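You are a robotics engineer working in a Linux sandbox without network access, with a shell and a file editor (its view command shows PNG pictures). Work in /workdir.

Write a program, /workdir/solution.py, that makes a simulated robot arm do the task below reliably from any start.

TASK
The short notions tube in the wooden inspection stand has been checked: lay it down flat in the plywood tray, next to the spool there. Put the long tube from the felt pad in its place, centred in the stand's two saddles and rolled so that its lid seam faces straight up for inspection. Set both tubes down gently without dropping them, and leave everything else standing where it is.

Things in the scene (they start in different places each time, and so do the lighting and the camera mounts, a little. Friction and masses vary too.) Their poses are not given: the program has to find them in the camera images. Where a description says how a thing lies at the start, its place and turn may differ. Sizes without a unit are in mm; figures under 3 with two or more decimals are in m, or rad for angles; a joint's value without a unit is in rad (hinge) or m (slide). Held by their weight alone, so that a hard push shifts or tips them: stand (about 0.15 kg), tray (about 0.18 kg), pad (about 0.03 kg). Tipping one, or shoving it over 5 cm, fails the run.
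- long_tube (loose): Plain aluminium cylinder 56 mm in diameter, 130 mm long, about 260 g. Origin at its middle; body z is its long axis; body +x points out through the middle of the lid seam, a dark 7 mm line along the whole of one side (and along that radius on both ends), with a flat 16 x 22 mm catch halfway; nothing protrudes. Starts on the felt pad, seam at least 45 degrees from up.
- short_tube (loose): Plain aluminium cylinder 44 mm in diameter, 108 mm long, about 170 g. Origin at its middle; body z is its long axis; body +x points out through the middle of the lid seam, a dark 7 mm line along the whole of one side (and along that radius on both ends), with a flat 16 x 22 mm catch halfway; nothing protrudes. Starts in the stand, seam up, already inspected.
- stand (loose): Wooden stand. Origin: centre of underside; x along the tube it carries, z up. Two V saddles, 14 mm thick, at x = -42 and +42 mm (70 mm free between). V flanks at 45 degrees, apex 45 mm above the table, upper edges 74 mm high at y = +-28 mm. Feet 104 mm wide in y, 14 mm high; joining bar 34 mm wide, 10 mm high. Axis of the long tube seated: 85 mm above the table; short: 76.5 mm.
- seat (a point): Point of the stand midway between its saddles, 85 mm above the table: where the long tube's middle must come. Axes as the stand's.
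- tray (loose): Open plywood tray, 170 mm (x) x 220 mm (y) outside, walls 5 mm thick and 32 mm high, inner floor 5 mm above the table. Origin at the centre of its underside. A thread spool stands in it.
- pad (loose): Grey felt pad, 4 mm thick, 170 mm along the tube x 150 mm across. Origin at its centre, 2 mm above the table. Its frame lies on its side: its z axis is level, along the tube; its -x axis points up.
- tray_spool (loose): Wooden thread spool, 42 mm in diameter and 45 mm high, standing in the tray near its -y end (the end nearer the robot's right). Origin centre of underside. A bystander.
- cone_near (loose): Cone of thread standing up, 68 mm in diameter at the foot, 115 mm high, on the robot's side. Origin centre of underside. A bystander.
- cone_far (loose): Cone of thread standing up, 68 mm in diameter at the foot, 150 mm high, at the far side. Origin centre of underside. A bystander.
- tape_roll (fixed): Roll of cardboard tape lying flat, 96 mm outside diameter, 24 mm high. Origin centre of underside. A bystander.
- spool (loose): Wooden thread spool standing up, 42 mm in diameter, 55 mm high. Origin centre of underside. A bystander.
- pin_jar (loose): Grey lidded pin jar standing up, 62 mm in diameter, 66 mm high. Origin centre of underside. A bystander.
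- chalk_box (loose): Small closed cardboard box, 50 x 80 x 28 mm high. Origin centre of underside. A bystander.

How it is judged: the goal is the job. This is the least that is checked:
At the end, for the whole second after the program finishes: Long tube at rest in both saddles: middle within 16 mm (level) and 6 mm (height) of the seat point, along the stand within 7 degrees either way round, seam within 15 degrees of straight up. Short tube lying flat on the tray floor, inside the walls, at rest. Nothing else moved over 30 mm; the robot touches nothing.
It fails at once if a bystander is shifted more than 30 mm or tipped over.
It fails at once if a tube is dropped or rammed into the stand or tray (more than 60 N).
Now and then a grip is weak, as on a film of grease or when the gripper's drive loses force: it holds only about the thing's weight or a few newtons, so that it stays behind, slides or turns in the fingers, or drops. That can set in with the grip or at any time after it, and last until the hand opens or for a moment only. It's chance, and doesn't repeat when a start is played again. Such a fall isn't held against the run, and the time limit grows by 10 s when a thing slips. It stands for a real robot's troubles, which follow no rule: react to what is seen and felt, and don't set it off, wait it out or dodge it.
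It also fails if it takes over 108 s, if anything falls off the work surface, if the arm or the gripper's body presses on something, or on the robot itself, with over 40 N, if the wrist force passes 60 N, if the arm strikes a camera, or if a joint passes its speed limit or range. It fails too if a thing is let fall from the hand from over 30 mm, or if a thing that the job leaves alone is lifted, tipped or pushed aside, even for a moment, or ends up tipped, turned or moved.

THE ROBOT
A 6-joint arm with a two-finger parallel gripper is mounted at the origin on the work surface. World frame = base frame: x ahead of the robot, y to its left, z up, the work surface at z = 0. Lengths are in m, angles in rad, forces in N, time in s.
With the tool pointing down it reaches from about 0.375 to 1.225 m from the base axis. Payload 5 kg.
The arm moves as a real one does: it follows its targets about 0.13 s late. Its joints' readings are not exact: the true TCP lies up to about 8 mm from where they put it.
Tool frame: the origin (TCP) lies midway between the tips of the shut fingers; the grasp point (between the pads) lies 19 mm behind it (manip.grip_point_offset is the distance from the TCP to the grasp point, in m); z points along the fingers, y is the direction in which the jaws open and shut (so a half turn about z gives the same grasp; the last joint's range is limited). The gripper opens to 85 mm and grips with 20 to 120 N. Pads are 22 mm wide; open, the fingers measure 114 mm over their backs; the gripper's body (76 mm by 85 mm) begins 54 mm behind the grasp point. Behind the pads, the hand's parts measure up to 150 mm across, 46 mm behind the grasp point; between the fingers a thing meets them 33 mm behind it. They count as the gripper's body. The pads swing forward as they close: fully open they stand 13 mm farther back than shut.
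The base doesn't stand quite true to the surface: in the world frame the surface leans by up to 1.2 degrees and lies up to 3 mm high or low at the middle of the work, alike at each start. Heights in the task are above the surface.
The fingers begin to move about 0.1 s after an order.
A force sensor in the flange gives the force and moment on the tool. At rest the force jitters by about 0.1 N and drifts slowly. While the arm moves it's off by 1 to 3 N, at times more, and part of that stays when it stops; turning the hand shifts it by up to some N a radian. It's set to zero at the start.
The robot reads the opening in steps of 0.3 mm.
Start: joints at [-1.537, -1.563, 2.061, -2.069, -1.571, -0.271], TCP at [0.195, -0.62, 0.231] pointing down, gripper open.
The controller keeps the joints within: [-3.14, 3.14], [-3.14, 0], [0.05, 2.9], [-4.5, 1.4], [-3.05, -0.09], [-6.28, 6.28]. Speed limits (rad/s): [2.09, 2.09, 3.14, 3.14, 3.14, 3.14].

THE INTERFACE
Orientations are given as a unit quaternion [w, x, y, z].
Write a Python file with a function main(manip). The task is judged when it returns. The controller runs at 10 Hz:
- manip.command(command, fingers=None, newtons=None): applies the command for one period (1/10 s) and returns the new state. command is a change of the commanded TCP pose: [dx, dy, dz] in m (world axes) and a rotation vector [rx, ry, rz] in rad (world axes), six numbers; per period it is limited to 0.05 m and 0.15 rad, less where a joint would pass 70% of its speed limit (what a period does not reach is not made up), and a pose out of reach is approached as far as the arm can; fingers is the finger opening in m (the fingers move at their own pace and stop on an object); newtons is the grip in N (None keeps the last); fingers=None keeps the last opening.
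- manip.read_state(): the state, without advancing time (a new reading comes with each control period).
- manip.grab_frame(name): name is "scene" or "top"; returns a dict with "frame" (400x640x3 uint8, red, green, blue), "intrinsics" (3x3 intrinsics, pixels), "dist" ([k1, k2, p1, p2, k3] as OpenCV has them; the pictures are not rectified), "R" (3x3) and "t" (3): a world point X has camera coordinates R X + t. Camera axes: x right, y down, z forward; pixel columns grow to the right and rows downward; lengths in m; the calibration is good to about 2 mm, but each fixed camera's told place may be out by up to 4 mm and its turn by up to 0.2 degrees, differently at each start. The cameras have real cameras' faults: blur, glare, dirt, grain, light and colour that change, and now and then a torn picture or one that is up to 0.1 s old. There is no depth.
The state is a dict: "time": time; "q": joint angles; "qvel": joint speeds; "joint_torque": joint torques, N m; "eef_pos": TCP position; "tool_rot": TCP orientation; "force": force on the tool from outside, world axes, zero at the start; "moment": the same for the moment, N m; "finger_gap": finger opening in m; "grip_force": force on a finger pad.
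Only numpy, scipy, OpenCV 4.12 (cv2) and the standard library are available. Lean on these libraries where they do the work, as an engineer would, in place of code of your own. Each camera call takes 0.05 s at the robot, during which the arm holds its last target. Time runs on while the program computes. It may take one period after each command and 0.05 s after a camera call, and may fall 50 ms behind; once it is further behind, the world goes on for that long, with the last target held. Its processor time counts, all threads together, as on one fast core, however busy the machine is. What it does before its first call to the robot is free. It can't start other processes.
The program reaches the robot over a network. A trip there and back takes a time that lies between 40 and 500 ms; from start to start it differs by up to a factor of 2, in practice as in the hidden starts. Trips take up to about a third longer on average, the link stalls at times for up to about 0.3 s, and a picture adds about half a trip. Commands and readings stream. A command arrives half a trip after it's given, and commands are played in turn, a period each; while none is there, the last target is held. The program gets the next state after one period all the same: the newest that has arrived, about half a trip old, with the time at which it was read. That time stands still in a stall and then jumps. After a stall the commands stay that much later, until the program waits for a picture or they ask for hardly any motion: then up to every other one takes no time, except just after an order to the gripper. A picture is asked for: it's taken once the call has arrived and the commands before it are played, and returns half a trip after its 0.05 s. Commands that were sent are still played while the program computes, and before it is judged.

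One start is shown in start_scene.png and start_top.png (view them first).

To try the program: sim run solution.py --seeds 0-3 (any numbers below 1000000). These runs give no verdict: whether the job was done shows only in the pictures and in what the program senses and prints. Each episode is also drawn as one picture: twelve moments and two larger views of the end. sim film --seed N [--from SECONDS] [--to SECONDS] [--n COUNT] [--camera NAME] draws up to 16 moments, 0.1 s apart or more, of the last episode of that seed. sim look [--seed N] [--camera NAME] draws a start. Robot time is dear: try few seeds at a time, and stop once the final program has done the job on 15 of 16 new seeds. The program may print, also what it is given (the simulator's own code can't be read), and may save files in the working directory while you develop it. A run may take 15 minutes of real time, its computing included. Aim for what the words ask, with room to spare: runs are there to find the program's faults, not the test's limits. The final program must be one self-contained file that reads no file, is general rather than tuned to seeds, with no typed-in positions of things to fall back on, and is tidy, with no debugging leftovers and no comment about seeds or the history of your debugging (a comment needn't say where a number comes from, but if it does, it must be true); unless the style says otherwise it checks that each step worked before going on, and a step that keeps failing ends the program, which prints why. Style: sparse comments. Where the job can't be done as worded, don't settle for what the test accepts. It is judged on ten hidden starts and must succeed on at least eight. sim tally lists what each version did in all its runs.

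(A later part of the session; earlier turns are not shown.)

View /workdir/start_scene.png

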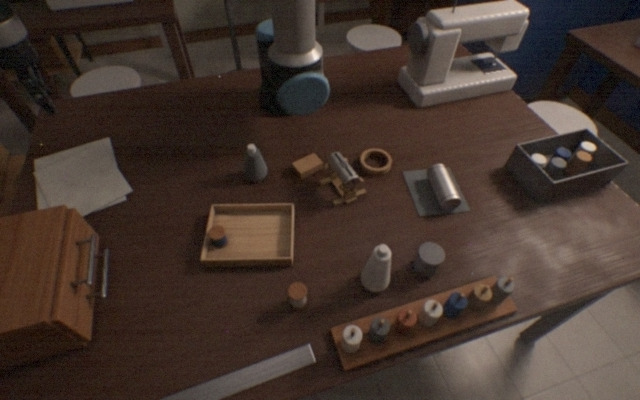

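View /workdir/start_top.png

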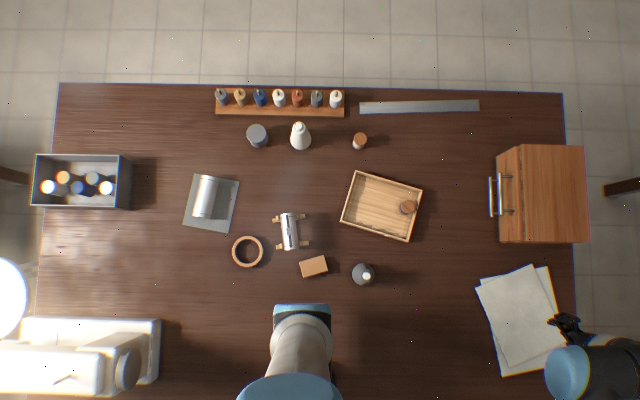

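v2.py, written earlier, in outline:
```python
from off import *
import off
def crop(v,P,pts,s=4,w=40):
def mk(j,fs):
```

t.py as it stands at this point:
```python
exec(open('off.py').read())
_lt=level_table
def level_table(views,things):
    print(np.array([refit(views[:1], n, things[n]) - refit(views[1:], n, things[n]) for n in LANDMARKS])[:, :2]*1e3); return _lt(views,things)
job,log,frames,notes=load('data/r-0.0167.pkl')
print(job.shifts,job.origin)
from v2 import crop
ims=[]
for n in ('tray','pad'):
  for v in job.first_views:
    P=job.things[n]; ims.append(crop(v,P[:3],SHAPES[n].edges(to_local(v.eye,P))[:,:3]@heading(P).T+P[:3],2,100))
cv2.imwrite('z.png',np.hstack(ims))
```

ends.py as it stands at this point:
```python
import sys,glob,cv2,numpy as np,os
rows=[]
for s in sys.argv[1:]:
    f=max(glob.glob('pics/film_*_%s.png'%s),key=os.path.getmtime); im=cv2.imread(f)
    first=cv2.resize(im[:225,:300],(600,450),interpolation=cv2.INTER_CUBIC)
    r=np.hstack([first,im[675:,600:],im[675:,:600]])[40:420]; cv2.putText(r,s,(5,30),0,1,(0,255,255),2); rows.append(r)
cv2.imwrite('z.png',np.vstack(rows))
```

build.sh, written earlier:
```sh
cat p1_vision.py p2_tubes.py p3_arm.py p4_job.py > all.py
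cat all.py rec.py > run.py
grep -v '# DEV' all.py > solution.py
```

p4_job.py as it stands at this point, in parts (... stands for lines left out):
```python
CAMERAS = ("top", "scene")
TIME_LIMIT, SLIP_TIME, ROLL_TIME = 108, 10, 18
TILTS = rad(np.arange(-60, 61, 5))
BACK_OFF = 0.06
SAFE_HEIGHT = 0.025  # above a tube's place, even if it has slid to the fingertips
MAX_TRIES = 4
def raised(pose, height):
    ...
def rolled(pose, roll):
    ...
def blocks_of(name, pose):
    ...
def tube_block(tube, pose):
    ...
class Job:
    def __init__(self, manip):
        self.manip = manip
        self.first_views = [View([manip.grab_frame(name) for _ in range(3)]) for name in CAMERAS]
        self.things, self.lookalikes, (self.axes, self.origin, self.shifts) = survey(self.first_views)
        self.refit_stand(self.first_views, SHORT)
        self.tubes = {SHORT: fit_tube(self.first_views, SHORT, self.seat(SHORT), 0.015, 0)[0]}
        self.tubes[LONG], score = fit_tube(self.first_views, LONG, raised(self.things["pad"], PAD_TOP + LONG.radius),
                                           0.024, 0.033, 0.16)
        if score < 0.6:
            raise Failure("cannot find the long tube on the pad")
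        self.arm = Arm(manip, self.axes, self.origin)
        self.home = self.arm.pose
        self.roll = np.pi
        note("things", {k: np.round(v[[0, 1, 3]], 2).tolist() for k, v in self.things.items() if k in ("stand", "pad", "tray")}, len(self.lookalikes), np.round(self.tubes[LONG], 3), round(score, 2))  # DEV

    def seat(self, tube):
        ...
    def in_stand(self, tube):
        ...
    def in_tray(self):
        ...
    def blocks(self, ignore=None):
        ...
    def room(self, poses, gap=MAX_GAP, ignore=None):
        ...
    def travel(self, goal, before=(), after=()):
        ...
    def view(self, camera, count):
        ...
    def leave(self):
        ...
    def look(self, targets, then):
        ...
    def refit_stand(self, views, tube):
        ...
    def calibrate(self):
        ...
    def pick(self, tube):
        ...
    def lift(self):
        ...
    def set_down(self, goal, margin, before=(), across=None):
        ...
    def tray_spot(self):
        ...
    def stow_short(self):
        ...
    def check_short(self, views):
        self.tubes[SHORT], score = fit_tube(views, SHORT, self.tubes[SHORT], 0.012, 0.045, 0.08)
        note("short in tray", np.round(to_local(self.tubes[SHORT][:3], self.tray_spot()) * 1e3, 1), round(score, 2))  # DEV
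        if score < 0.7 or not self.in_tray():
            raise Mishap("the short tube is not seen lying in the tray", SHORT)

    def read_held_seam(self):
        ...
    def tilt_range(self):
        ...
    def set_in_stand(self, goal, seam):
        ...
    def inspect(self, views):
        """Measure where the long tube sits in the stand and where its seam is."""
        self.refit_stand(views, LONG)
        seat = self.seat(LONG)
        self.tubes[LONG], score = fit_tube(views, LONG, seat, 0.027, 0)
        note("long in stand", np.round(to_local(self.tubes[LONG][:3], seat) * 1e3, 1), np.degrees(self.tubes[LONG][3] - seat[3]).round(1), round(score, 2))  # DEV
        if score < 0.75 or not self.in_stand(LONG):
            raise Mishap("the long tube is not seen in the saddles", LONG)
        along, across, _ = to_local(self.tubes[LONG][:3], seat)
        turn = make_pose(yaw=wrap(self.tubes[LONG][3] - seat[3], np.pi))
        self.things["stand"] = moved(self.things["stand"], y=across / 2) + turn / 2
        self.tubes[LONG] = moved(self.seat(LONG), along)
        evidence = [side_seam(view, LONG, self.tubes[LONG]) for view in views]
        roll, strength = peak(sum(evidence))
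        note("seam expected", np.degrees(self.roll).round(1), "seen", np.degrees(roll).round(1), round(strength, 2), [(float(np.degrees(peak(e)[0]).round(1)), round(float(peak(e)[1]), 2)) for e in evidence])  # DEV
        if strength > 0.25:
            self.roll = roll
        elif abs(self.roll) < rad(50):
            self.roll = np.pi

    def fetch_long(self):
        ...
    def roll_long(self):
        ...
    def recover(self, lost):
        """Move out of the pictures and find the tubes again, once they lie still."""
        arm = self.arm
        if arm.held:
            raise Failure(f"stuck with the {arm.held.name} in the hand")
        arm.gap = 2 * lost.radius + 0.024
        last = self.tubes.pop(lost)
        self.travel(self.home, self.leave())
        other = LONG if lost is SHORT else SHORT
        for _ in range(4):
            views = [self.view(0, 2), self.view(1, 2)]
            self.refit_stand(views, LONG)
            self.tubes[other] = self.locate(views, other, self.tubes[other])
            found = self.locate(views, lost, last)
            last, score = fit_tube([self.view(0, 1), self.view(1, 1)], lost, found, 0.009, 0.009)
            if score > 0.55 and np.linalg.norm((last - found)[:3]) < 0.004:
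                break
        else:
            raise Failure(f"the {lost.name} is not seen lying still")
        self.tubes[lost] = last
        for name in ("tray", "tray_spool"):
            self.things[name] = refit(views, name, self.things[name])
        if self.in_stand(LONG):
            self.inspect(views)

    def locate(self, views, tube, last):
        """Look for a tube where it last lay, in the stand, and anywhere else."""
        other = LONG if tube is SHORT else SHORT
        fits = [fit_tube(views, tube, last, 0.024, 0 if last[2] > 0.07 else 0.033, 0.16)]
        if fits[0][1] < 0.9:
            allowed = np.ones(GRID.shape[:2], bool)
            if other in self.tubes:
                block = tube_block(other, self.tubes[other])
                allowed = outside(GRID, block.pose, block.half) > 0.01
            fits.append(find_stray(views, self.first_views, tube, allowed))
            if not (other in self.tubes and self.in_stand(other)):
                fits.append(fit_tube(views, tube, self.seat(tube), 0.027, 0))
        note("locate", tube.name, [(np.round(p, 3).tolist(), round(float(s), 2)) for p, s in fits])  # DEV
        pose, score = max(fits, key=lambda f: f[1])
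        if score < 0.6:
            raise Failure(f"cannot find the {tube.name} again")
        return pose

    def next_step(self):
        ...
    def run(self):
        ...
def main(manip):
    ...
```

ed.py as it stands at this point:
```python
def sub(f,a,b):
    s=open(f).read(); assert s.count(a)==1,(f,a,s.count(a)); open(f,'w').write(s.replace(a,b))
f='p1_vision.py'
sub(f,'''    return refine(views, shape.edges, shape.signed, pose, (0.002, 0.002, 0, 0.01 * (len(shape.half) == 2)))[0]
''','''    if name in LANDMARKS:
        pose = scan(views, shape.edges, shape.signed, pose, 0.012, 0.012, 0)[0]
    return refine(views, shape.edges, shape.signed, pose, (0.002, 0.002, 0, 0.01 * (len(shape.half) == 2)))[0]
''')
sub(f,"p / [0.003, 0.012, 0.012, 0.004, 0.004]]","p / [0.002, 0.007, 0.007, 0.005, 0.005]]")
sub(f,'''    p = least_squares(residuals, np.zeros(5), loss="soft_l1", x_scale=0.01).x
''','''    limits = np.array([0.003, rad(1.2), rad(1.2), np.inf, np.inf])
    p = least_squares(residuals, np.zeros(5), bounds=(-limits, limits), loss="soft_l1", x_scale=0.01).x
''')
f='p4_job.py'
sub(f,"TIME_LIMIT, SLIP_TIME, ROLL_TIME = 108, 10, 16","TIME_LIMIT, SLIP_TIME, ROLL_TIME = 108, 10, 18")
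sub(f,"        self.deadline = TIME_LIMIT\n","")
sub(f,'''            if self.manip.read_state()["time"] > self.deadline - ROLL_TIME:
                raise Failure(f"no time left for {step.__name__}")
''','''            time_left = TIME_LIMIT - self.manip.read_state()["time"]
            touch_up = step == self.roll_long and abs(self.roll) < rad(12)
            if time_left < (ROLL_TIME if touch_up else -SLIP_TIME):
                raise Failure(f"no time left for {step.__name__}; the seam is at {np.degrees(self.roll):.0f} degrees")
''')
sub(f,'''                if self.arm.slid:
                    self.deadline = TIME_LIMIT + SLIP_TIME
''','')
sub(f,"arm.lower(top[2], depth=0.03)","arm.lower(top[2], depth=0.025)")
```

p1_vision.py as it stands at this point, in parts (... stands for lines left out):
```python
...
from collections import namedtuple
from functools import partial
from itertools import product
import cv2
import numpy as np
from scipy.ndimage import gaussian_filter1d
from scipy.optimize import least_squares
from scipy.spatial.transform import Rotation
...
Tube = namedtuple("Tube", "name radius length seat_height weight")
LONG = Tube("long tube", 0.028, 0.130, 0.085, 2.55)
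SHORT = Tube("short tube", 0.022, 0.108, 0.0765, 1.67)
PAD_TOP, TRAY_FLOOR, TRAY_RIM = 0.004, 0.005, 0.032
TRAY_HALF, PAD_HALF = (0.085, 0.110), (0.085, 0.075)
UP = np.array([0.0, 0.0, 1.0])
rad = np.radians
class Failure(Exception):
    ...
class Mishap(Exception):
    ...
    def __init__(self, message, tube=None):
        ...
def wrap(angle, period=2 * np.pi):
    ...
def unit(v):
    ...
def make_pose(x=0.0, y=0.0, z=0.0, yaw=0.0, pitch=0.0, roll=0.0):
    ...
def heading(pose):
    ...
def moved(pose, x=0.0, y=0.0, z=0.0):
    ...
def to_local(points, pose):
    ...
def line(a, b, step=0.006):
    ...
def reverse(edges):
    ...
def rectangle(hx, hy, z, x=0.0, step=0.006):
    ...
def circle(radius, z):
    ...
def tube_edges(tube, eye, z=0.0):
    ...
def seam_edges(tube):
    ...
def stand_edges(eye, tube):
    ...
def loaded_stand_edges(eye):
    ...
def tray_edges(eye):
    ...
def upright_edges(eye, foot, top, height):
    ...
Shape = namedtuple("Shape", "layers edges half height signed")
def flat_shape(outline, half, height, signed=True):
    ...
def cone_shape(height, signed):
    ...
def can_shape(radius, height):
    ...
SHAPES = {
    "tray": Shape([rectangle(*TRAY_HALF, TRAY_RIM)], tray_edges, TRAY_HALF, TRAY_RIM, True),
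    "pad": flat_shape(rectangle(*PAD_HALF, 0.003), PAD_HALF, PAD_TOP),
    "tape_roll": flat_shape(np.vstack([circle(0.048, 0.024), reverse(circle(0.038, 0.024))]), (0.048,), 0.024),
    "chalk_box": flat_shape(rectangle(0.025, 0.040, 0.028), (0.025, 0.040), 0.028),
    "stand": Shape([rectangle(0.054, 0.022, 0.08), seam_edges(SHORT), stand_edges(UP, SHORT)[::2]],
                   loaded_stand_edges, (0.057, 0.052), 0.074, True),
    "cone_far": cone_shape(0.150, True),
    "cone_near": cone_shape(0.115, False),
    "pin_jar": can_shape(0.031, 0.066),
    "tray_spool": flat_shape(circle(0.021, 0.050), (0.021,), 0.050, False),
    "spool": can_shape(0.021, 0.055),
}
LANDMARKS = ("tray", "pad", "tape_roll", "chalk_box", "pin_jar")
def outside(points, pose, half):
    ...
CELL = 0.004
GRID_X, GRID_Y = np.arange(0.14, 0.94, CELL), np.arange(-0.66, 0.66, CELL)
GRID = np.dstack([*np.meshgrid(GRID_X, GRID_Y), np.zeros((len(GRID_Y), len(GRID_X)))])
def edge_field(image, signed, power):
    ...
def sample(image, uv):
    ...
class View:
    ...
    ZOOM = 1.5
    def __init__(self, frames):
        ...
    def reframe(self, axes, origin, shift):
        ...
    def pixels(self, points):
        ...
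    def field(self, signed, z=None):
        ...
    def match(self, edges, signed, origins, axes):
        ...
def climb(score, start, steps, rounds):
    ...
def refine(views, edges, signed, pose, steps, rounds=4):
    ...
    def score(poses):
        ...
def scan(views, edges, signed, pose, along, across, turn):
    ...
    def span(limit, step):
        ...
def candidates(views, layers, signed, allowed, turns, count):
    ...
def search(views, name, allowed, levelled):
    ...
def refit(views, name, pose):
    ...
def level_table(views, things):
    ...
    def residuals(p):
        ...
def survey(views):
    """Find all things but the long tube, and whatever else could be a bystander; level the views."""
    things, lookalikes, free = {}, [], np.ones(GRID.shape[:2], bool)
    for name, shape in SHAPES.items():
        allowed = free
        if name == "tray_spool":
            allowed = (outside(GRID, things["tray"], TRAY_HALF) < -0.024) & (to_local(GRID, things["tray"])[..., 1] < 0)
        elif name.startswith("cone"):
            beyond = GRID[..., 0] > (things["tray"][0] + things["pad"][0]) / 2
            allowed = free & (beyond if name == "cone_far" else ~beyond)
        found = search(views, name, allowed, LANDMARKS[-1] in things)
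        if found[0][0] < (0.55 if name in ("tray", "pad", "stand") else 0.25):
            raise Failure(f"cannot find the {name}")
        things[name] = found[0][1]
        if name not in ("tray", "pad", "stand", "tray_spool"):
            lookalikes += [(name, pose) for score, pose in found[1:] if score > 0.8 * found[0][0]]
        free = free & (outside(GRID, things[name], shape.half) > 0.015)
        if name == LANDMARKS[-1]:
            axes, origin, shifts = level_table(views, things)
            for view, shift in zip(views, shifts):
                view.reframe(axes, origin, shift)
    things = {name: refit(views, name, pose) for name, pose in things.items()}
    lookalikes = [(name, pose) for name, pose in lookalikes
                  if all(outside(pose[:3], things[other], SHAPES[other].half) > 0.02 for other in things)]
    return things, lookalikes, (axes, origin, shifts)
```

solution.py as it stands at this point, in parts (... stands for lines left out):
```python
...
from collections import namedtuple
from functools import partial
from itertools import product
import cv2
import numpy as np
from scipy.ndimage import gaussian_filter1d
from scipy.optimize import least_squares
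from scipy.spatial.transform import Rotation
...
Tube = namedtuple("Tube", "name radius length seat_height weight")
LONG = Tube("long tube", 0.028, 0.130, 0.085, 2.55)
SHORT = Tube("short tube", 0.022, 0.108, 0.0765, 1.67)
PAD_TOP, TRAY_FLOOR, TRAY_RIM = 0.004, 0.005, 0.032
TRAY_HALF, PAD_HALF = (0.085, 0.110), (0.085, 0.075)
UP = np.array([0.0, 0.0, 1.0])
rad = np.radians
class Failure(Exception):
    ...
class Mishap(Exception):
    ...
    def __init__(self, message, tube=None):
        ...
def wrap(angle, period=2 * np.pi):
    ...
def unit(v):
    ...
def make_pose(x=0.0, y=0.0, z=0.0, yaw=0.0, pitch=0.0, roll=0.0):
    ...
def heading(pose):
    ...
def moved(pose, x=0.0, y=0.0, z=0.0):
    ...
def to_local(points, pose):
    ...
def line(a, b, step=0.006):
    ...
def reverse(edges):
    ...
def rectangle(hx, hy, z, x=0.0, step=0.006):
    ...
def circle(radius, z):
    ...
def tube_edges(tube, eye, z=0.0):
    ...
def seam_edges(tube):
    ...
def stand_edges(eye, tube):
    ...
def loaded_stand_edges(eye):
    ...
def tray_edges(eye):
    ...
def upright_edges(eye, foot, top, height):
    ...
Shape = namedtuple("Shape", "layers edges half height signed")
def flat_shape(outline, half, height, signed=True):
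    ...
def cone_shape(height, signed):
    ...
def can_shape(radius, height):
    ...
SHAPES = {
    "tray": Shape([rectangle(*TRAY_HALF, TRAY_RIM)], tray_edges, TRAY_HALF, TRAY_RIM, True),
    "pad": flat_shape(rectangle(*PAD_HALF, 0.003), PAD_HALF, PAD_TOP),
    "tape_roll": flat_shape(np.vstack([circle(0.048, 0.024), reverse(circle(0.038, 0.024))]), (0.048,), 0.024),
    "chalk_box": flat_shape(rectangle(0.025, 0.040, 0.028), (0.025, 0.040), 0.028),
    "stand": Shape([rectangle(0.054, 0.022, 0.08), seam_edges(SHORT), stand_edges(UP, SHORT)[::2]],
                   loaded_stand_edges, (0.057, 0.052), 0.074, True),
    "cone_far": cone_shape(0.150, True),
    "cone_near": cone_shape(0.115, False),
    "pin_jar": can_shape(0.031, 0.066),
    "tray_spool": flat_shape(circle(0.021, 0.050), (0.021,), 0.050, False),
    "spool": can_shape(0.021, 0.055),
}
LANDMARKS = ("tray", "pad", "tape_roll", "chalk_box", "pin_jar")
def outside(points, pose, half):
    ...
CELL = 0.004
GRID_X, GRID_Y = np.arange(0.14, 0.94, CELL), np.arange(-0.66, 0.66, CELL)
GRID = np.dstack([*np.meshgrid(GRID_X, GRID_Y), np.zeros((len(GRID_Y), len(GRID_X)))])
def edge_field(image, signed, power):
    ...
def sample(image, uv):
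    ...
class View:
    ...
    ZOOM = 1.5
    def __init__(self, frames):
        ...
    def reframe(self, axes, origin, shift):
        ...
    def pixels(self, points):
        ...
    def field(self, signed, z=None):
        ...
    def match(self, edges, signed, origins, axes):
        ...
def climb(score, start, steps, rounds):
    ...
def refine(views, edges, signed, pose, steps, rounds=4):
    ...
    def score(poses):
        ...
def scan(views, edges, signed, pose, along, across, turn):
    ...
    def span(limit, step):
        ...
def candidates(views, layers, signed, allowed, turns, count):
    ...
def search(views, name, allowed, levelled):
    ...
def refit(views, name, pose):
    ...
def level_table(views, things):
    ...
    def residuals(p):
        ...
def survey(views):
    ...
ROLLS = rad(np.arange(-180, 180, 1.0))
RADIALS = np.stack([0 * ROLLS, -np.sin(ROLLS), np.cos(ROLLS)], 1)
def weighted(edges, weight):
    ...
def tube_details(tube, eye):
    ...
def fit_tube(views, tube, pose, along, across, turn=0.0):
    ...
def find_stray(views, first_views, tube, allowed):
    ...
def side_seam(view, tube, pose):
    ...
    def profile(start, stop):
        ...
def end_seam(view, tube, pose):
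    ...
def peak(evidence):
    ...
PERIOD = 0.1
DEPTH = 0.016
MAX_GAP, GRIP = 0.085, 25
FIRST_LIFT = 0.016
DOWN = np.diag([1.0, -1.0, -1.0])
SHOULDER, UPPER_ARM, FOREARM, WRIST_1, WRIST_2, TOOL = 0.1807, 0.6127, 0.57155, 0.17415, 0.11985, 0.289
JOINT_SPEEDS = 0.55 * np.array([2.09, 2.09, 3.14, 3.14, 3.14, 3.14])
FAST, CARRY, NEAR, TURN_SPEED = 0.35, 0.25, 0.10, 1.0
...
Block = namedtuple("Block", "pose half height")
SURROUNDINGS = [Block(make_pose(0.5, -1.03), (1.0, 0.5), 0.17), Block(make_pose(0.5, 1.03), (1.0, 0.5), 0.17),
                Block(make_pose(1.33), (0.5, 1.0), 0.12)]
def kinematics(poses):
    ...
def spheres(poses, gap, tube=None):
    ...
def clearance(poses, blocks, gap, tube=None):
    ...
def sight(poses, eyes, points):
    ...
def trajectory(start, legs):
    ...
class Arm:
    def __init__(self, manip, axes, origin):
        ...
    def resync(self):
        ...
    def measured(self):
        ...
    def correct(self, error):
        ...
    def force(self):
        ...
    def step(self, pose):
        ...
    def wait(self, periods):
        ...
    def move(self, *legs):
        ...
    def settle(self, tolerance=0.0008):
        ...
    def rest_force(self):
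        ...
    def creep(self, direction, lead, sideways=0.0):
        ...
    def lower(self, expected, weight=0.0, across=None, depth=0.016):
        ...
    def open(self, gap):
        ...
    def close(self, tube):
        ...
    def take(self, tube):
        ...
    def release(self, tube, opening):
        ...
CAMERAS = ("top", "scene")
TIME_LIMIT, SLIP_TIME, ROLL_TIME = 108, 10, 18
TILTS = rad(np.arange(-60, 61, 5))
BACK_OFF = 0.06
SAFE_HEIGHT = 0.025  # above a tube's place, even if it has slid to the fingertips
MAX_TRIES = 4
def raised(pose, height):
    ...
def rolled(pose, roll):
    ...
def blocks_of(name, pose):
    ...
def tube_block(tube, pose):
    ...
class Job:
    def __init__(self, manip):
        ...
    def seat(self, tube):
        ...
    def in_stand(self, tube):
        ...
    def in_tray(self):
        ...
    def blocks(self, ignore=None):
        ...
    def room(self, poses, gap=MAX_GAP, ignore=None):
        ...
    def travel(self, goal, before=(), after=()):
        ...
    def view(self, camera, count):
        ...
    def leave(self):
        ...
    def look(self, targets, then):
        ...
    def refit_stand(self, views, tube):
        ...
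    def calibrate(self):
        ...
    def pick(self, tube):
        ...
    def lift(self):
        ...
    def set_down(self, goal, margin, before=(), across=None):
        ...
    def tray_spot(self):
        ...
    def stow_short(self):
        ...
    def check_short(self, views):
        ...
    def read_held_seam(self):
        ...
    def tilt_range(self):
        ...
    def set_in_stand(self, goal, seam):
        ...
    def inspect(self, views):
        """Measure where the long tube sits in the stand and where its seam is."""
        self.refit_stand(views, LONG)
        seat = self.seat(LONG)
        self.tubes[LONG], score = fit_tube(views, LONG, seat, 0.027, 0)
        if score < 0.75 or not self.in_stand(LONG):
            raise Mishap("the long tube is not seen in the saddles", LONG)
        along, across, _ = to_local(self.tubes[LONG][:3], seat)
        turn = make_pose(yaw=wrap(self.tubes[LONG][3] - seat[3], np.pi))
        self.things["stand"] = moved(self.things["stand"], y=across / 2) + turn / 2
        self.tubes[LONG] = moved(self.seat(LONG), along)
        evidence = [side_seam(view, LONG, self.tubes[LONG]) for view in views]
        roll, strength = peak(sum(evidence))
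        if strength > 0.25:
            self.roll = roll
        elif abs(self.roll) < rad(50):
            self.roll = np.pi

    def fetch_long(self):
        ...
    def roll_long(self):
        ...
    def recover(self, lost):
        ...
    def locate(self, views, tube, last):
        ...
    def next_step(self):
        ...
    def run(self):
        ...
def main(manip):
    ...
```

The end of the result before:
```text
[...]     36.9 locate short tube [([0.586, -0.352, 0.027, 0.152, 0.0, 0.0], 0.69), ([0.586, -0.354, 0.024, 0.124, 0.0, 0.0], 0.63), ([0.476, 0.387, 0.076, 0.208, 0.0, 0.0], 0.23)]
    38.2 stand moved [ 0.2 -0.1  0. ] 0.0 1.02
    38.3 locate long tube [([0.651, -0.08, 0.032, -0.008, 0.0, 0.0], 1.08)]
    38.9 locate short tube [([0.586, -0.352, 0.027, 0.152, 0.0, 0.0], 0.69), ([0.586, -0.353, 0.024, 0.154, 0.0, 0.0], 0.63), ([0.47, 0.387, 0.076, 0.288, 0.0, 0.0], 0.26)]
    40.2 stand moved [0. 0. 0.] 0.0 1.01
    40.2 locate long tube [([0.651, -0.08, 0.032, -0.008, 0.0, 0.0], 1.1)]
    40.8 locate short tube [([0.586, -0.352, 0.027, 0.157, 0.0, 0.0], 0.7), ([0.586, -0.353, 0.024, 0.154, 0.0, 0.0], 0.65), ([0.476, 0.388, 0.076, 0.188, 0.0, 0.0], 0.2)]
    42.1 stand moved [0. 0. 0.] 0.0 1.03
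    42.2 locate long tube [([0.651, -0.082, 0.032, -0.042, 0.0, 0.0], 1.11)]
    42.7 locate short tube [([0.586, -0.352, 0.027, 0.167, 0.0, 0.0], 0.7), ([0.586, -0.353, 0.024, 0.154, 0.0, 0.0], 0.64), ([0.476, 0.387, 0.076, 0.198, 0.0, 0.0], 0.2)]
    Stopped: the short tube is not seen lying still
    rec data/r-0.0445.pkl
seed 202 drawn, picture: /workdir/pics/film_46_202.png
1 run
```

```bash
cd /workdir && cat > t.py <<'E'
from v2 import *
job,log,fr,no=load('data/r-0.0445.pkl')
print(job.shifts,job.origin,np.degrees(Rotation.from_matrix(job.axes).as_rotvec()))
n=[n for n in no if n[2][0]=='short in tray'][0]
vs=[mk(job,fr[n[1]-4:n[1]-2]),mk(job,fr[n[1]-2:n[1]])]
spot=job.tray_spot(); P,s=fit_tube(vs,SHORT,spot,.012,.045,.08); print(P,s)
for v in vs: q,s=fit_tube([v],SHORT,spot,.012,.045,.08); print(q,s)
for n in list(job.things):
    print(n,(refit(job.first_views[:1],n,job.things[n])-refit(job.first_views[1:],n,job.things[n]))[:2]*1e3, job.things[n][:2])
ims=[]
for v in vs:
    T=job.things['tray']
    ims.append(crop(v,P[:3],np.vstack([tube_edges(SHORT,to_local(v.eye,P))[:,:3]@heading(P).T+P[:3],tray_edges(to_local(v.eye,T))[:,:3]@heading(T).T+T[:3]]),3,110))
cv2.imwrite('z.png',np.hstack(ims))
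E
python3 t.py
```

View /workdir/z.png

```text
[array([ 0., -0.,  0.]), array([-0.,  0., -0.])] [ 0.     0.    -0.013] [ 0.085 -1.2    0.   ]
[ 0.586 -0.356  0.027  0.087  0.     0.   ] 0.64716965
[ 0.587 -0.354  0.027  0.227  0.     0.   ] 0.91232383
[ 0.58  -0.358  0.027  0.182  0.     0.   ] 0.4847261
tray [ 0.5 -1. ] [ 0.592 -0.36 ]
pad [0.25 0.25] [ 0.65  -0.082]
tape_roll [0.25 0.  ] [0.418 0.152]
chalk_box [ 0.   -0.75] [0.357 0.013]
stand [0.75 1.5 ] [0.476 0.383]
cone_far [ 3.75 -0.75] [ 0.792 -0.189]
cone_near [ 4.75 -0.5 ] [ 0.371 -0.151]
pin_jar [-0.25  1.  ] [0.716 0.163]
tray_spool [-0.25  2.  ] [ 0.622 -0.43 ]
spool [3.5  0.75] [0.775 0.033]
```

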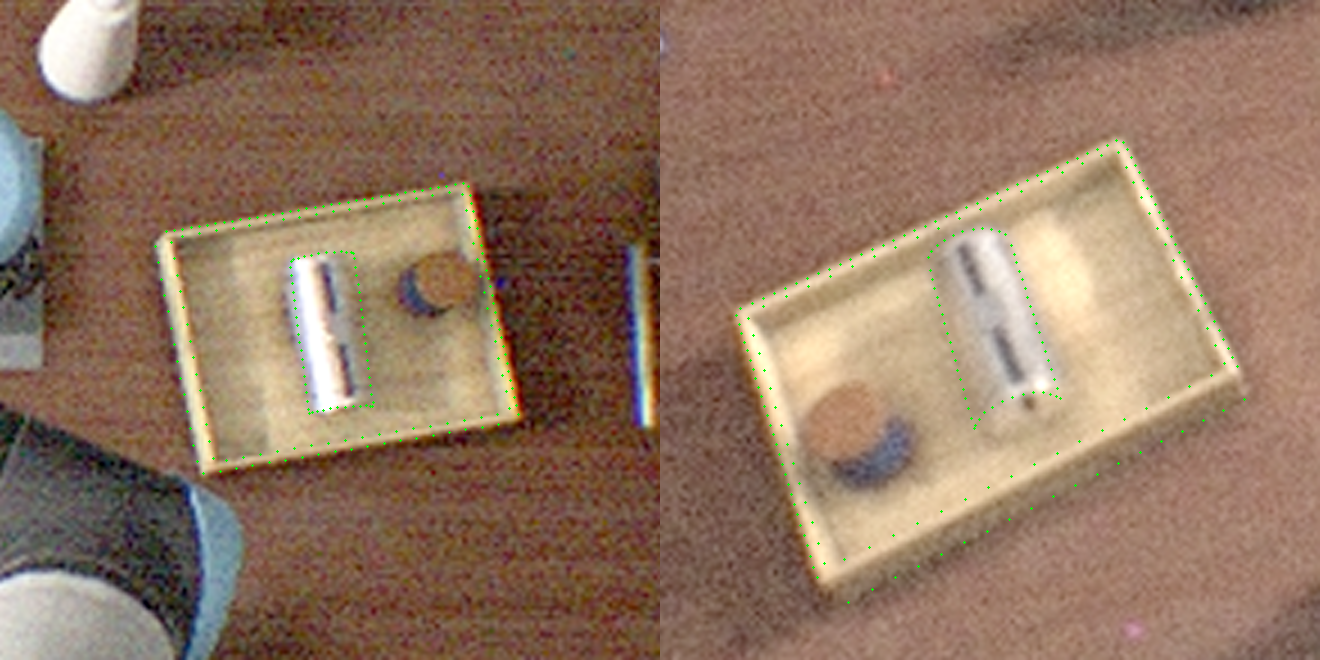

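```bash
cd /workdir && cat > t.py <<'E'
from v2 import *
import glob,os
rng=np.random.default_rng(0)
def noisy(fs,s): return [(a,b,dict(f,frame=np.clip(f['frame']+rng.normal(0,s,f['frame'].shape),0,255).astype(np.uint8))) for a,b,f in fs]
def grain(fr): 
    d=fr[0][2]['frame'].astype(float)-fr[1][2]['frame']; return np.median(abs(d-np.median(d)))*1.05
for f in sorted(glob.glob('data/r*.pkl'),key=os.path.getmtime):
  d=pickle.load(open(f,'rb'))
  if len(d)<3 or not d[2]: continue
  log,fr0,no=d; row='%s g %.1f %.1f'%(f[5:13],grain(fr0[:2]),grain(fr0[3:5]))
  for s in (0,12):
    fr=noisy(fr0,s) if s else fr0
    try: j=Job(Fake(fr,log[0][3]))
    except Failure as e: row+=' | '+str(e); continue
    pair=lambda n:[mk(j,fr[n[1]-4:n[1]-2]),mk(j,fr[n[1]-2:n[1]])]
    st=[n for n in no if n[2][0]=='short in tray']; ls=[n for n in no if n[2][0]=='seam expected']
    spot=j.tray_spot(); a=b=c=e=g=h=k=m=np.nan
    neg=fit_tube(j.first_views,SHORT,spot,.012,.045,.08)[1]
    pad=raised(j.things['pad'],.032); pp=fit_tube(j.first_views,LONG,pad,.024,.033,.16)[1]
    if st:
        vs=pair(st[0]); a=fit_tube(vs,SHORT,spot,.012,.045,.08)[1]
        if not ls or st[0][0]<ls[0][0]: e=fit_tube(vs,LONG,j.seat(LONG),.027,0)[1]
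    if ls:
        for n in ls:
            vs=pair(n); S,g=scan(vs,partial(stand_edges,tube=LONG),True,j.things['stand'],.012,.024,.08); T,c=fit_tube(vs,LONG,raised(S,.085),.027,0)
        r,k=peak(sum(side_seam(v,LONG,T) for v in vs)); h=fit_tube(vs,LONG,pad,.024,.033,.16)[1]; m=np.degrees(r)
    row+=' | tray %.2f/%.2f stand %.2f/%.2f pad %.2f/%.2f feet %.2f seam %.2f %3.0f'%(a,neg,c,e,pp,h,g,k,m)
  print(row)
E
python3 t.py
```

```text
r-0.0469 g 9.5 2.1 | tray 1.10/0.31 stand 1.22/0.30 pad 1.19/0.32 feet 1.35 seam 1.20  -6 | cannot find the long tube on the pad
r-0.0292 g 1.1 4.2 | tray 1.04/0.41 stand 1.44/0.24 pad 1.22/0.48 feet 1.14 seam 1.22   1 | cannot find the tray_spool
r-0.0265 g 6.3 3.2 | tray 1.34/0.56 stand 1.38/0.37 pad 1.28/0.40 feet 1.26 seam 1.04   3 | cannot find the long tube on the pad
r-0.0587 g 7.4 2.1 | tray 1.48/0.53 stand 1.54/0.37 pad 1.26/0.56 feet 1.39 seam 0.92   3 | cannot find the long tube on the pad
r-0.0400 g 2.1 2.1 | tray 1.34/0.58 stand 1.64/0.36 pad 1.61/0.27 feet 1.34 seam 0.99   8 | tray 0.58/0.28 stand 0.83/0.23 pad 0.68/0.09 feet 0.96 seam 0.96   4
r-0.0561 g 3.2 3.2 | tray 1.11/0.34 stand 1.72/0.40 pad 1.51/0.58 feet 1.40 seam 1.01   1 | tray 0.42/0.09 stand 0.85/0.20 pad 0.71/0.36 feet 1.04 seam 0.99   2
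r-0.0216 g 7.4 2.1 | tray 0.86/0.34 stand 1.29/0.25 pad 1.03/0.40 feet 1.19 seam 1.34   4 | cannot find the tray_spool
r-0.0127 g 28.4 3.2 | tray 0.90/0.44 stand 1.13/0.42 pad 1.02/0.50 feet 1.07 seam 0.74   3 | cannot find the tray_spool
r-0.0478 g 8.4 5.2 | tray nan/0.47 stand nan/nan pad 1.33/nan feet nan seam nan nan | tray nan/0.24 stand nan/nan pad 0.60/nan feet nan seam nan nan
r-0.0218 g 2.1 3.2 | tray 0.67/0.36 stand 1.22/nan pad 1.19/0.19 feet 1.32 seam 1.20   6 | cannot find the long tube on the pad
r-0.0193 g 3.2 3.2 | tray 1.41/0.38 stand nan/0.37 pad 1.27/nan feet nan seam nan nan | cannot find the long tube on the pad
r-0.0075 g 6.3 3.2 | tray 0.87/0.44 stand 1.14/0.25 pad 0.94/0.58 feet 1.19 seam 1.33   1 | cannot find the tray_spool
r-0.0283 g 2.1 5.2 | tray 0.92/0.38 stand 1.15/0.55 pad 0.98/0.31 feet 1.40 seam 0.08  73 | cannot find the tray_spool
r-0.0480 g 17.9 4.2 | tray 1.06/0.31 stand nan/0.42 pad 1.18/nan feet nan seam nan nan | cannot find the stand
r-0.0402 g 2.1 2.1 | tray 1.41/0.54 stand 1.73/0.43 pad 1.76/0.34 feet 1.40 seam 0.91   4 | tray 0.53/0.27 stand 0.74/0.19 pad 0.75/0.22 feet 0.95 seam 0.89   3
r-0.0422 g 1.1 3.2 | tray 1.03/0.30 stand 1.47/0.54 pad 1.37/0.32 feet 1.19 seam 1.01   4 | cannot find the long tube on the pad
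r-0.0122 g 21.0 2.1 | tray 1.41/0.37 stand 1.57/0.28 pad 1.29/0.49 feet 1.35 seam 0.76  -4 | cannot find the stand
r-0.0339 g 2.1 4.2 | tray 1.02/0.53 stand 1.33/0.42 pad 0.91/0.38 feet 1.15 seam 1.13  -2 | cannot find the long tube on the pad
r-0.0198 g 1.1 3.2 | tray 1.19/0.36 stand 1.65/0.43 pad 1.40/0.42 feet 1.27 seam 1.60   5 | cannot find the long tube on the pad
r-0.0167 g 1.1 2.1 | tray 1.43/0.46 stand 1.52/0.52 pad 1.53/0.31 feet 1.34 seam 0.99  -1 | tray 0.58/0.26 stand 0.74/0.27 pad 0.69/0.19 feet 0.98 seam 1.00  -2
r-0.0445 g 10.5 3.2 | tray 0.65/0.24 stand nan/0.24 pad 1.10/nan feet nan seam nan nan | cannot find the tray_spool
```

```bash
cd /workdir && cat > t.py <<'E'
from v2 import *
import glob,os,off
_s=off.search; R={}
def search(views,name,allowed,lev):
    f=_s(views,name,allowed,lev); o=[s for s,p in f if np.linalg.norm((p-f[0][1])[:2])>.025]
    R.setdefault(name,[]).append((f[0][0],o[0] if o else 0)); return f
off.search=search
pos=[];neg=[]
for f in sorted(glob.glob('data/r*.pkl'),key=os.path.getmtime):
    d=pickle.load(open(f,'rb'))
    if len(d)<3 or not d[2]: continue
    j,log,fr,no=load(f)
    pair=lambda n:[mk(j,fr[n[1]-4:n[1]-2]),mk(j,fr[n[1]-2:n[1]])]
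    st=[n for n in no if n[2][0]=='short in tray']; ls=[n for n in no if n[2][0]=='seam expected']
    p=[]
    for n in st:
        P,s=fit_tube(pair(n),SHORT,j.tray_spot(),.012,.045,.08); p.append(s-fit_tube(j.first_views,SHORT,P,0,0)[1])
    if p: pos.append(min(p))
    if len(ls)>1:
        P,s=fit_tube(pair(ls[-1]),SHORT,raised(j.things['pad'],.026),.012,.045,.08); neg.append(s-fit_tube(pair(ls[0]),SHORT,P,0,0)[1])
np.set_printoptions(precision=2)
print('gain present',np.sort(pos)); print('gain absent',np.sort(neg))
for k,v in R.items():
    v=np.array(v); print(k,'best',np.sort(v[:,0])[:5],'ratio to next',np.sort(v[:,1]/v[:,0])[::-1][:5])
E
python3 t.py
```

```text
gain present [0.34 0.58 0.68 0.69 0.72 0.79 0.86 0.89 0.92 0.94 0.97 0.99 0.99 1.06 1.15 1.21 1.23 1.32 1.33 1.38]
gain absent [-0.06 -0.02 -0.02 -0.01 -0.01 -0.01 -0.01 -0.    0.    0.    0.    0.01  0.01  0.01  0.04  0.04]
tray best [1.1  1.11 1.11 1.13 1.21] ratio to next [0.7  0.59 0.58 0.57 0.56]
pad best [1.06 1.06 1.13 1.16 1.21] ratio to next [0.58 0.58 0.57 0.57 0.56]
tape_roll best [1.21 1.27 1.31 1.35 1.39] ratio to next [0.43 0.37 0.35 0.35 0.32]
chalk_box best [1.29 1.33 1.34 1.38 1.39] ratio to next [0.78 0.7  0.67 0.65 0.65]
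stand best [0.7  0.77 0.81 0.84 0.84] ratio to next [0.61 0.57 0.49 0.47 0.46]
cone_far best [1.06 1.12 1.15 1.17 1.2 ] ratio to next [0.59 0.57 0.56 0.55 0.55]
cone_near best [0.49 0.51 0.52 0.52 0.55] ratio to next [0.54 0.53 0.53 0.52 0.49]
pin_jar best [0.87 0.89 0.93 0.93 0.96] ratio to next [0.79 0.76 0.76 0.73 0.71]
tray_spool best [0.43 0.45 0.51 0.52 0.53] ratio to next [0.77 0.76 0.71 0.7  0.67]
spool best [0.91 0.91 0.93 0.95 1.03] ratio to next [0.98 0.97 0.93 0.93 0.92]
```

```bash
cd /workdir && cat > ed.py <<'E'
def sub(f,a,b):
    s=open(f).read(); assert s.count(a)==1,(f,a,s.count(a)); open(f,'w').write(s.replace(a,b))
f='p4_job.py'
sub(f,'''        if score < 0.7 or not self.in_tray():''','''        empty_score = fit_tube(self.first_views, SHORT, self.tubes[SHORT], 0, 0)[1]
        if score < empty_score + 0.18 or not self.in_tray():''')
sub(f,'''        if score < 0.6:
            raise Failure("cannot find the long''','''        if score < 0.5:
            raise Failure("cannot find the long''')
sub(f,"score < 0.75 or not self.in_stand(LONG)","score < 0.65 or not self.in_stand(LONG)")
sub(f,"fit_tube([self.view(0, 1), self.view(1, 1)], lost","fit_tube([self.view(0, 2), self.view(1, 2)], lost")
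sub(f,"score > 0.55 and np.linalg.norm((last - found)[:3]) < 0.004","score > 0.5 and np.linalg.norm((last - found)[:3]) < 0.005")
sub(f,'''        if score < 0.6:
            raise Failure(f"cannot find the {tube''','''        if score < 0.5:
            raise Failure(f"cannot find the {tube''')
sub('p1_vision.py','(0.55 if name in ("tray", "pad", "stand") else 0.25)','(0.45 if name in ("tray", "pad", "stand") else 0.2)')
E
python3 ed.py && sh build.sh && sim run run.py --seeds 202 | cut -c1-200
```

```text
seed 202: ran (74.07 s, 1.52 s of it while the program computed)
  peaks (forces smoothed over 0.04 s; joint_speed as a share of its limit): {'wrist_N': 14.66, 'joint_speed': 0.37}
  printed:
    2.3 stand moved [0.  1.7 0. ] 0.0 0.98
    2.4 things {'tray': [0.59, -0.36, 0.17], 'pad': [0.65, -0.08, -0.01], 'stand': [0.48, 0.38, 0.19]} 1 [ 0.651 -0.08   0.032 -0.003  0.     0.   ] 1.1
    15.0 bias [-0.3  1.7  0.5]
    15.0 step stow_short
    26.8 set down [-0.   0.   2.1] 0.0 
    30.5 short in tray [-3.9 -3.9  0. ] 0.66
    30.6 step fetch_long
    35.9 held seam 86.0 0.37
    35.9 tilts [-35.  60.]
    42.5 set down [0.  0.  3.2] -13.0 
    45.9 stand moved [-1.3  1.   0. ] 0.6 0.87
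    45.9 long in stand [ 2.7 -0.2  0. ] -0.9 1.08
    45.9 seam expected 73.0 seen 74.9 0.41 [(73.1, 0.4), (81.9, 0.14)]
    46.0 short in tray [-3.7 -4.1  0. ] 0.69
    46.0 step roll_long
    46.0 tilts [-35.  60.]
    56.5 set down [-0.  -0.5  0.3] -35.0 
    59.7 stand moved [0.6 2.1 0. ] -1.1 0.82
    59.7 long in stand [ 0.4 -0.3  0. ] -0.6 1.01
    59.7 seam expected 0.0 seen 6.4 0.52 [(5.0, 0.41), (9.3, 0.16)]
    59.8 short in tray [-3.7 -3.9  0. ] 0.65
    59.8 step roll_long
    59.8 tilts [-35.  60.]
    68.8 set down [0.  0.  1.1] -3.0 
    72.7 stand moved [-0.2  1.6  0. ] 1.1 0.84
    72.7 long in stand [-1.   0.2  0. ] -0.9 0.9
    72.7 seam expected 0.0 seen 1.6 0.35 [(0.7, 0.22), (2.6, 0.13)]
    72.7 short in tray [-3.6 -5.1  0. ] 0.7
    72.7 step None
    Done: the short tube is in the tray, the long tube's seam 2 degrees from up.
    rec data/r-0.0445.pkl
seed 202 drawn, picture: /workdir/pics/film_47_202.png
1 run
```

```bash
cd /workdir && sed -i 's/        if strength > 0.25:/        if strength > (0.15 if abs(wrap(roll - self.roll)) < rad(20) else 0.25):/' p4_job.py && sh build.sh && awk 'length>120{print FILENAME": "FNR}' solution.py; md5sum solution.py; sim run solution.py --seeds 300-303 | grep -v drawn && python3 ends.py 300 301 302 303
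```

View /workdir/z.png

```text
bd2a440042bdc7d1190c6e244bb484dd  solution.py
seed 300: ran (62.05 s, 1.33 s of it while the program computed)
  peaks (forces smoothed over 0.04 s; joint_speed as a share of its limit): {'wrist_N': 20.86, 'joint_speed': 0.37}
  printed:
    Done: the short tube is in the tray, the long tube's seam 1 degrees from up.
seed 301: ran (59.21 s, 1.38 s of it while the program computed)
  peaks (forces smoothed over 0.04 s; joint_speed as a share of its limit): {'wrist_N': 18.85, 'joint_speed': 0.35}
  printed:
    weak grip on the short tube
    Done: the short tube is in the tray, the long tube's seam 1 degrees from up.
seed 302: ran (67.68 s, 1.47 s of it while the program computed)
  peaks (forces smoothed over 0.04 s; joint_speed as a share of its limit): {'wrist_N': 15.5, 'joint_speed': 0.51}
  printed:
    Done: the short tube is in the tray, the long tube's seam 0 degrees from up.
seed 303: ran (83.31 s, 1.53 s of it while the program computed)
  peaks (forces smoothed over 0.04 s; joint_speed as a share of its limit): {'wrist_N': 14.2, 'joint_speed': 0.35}
  printed:
    Done: the short tube is in the tray, the long tube's seam 1 degrees from up.
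4 run
```

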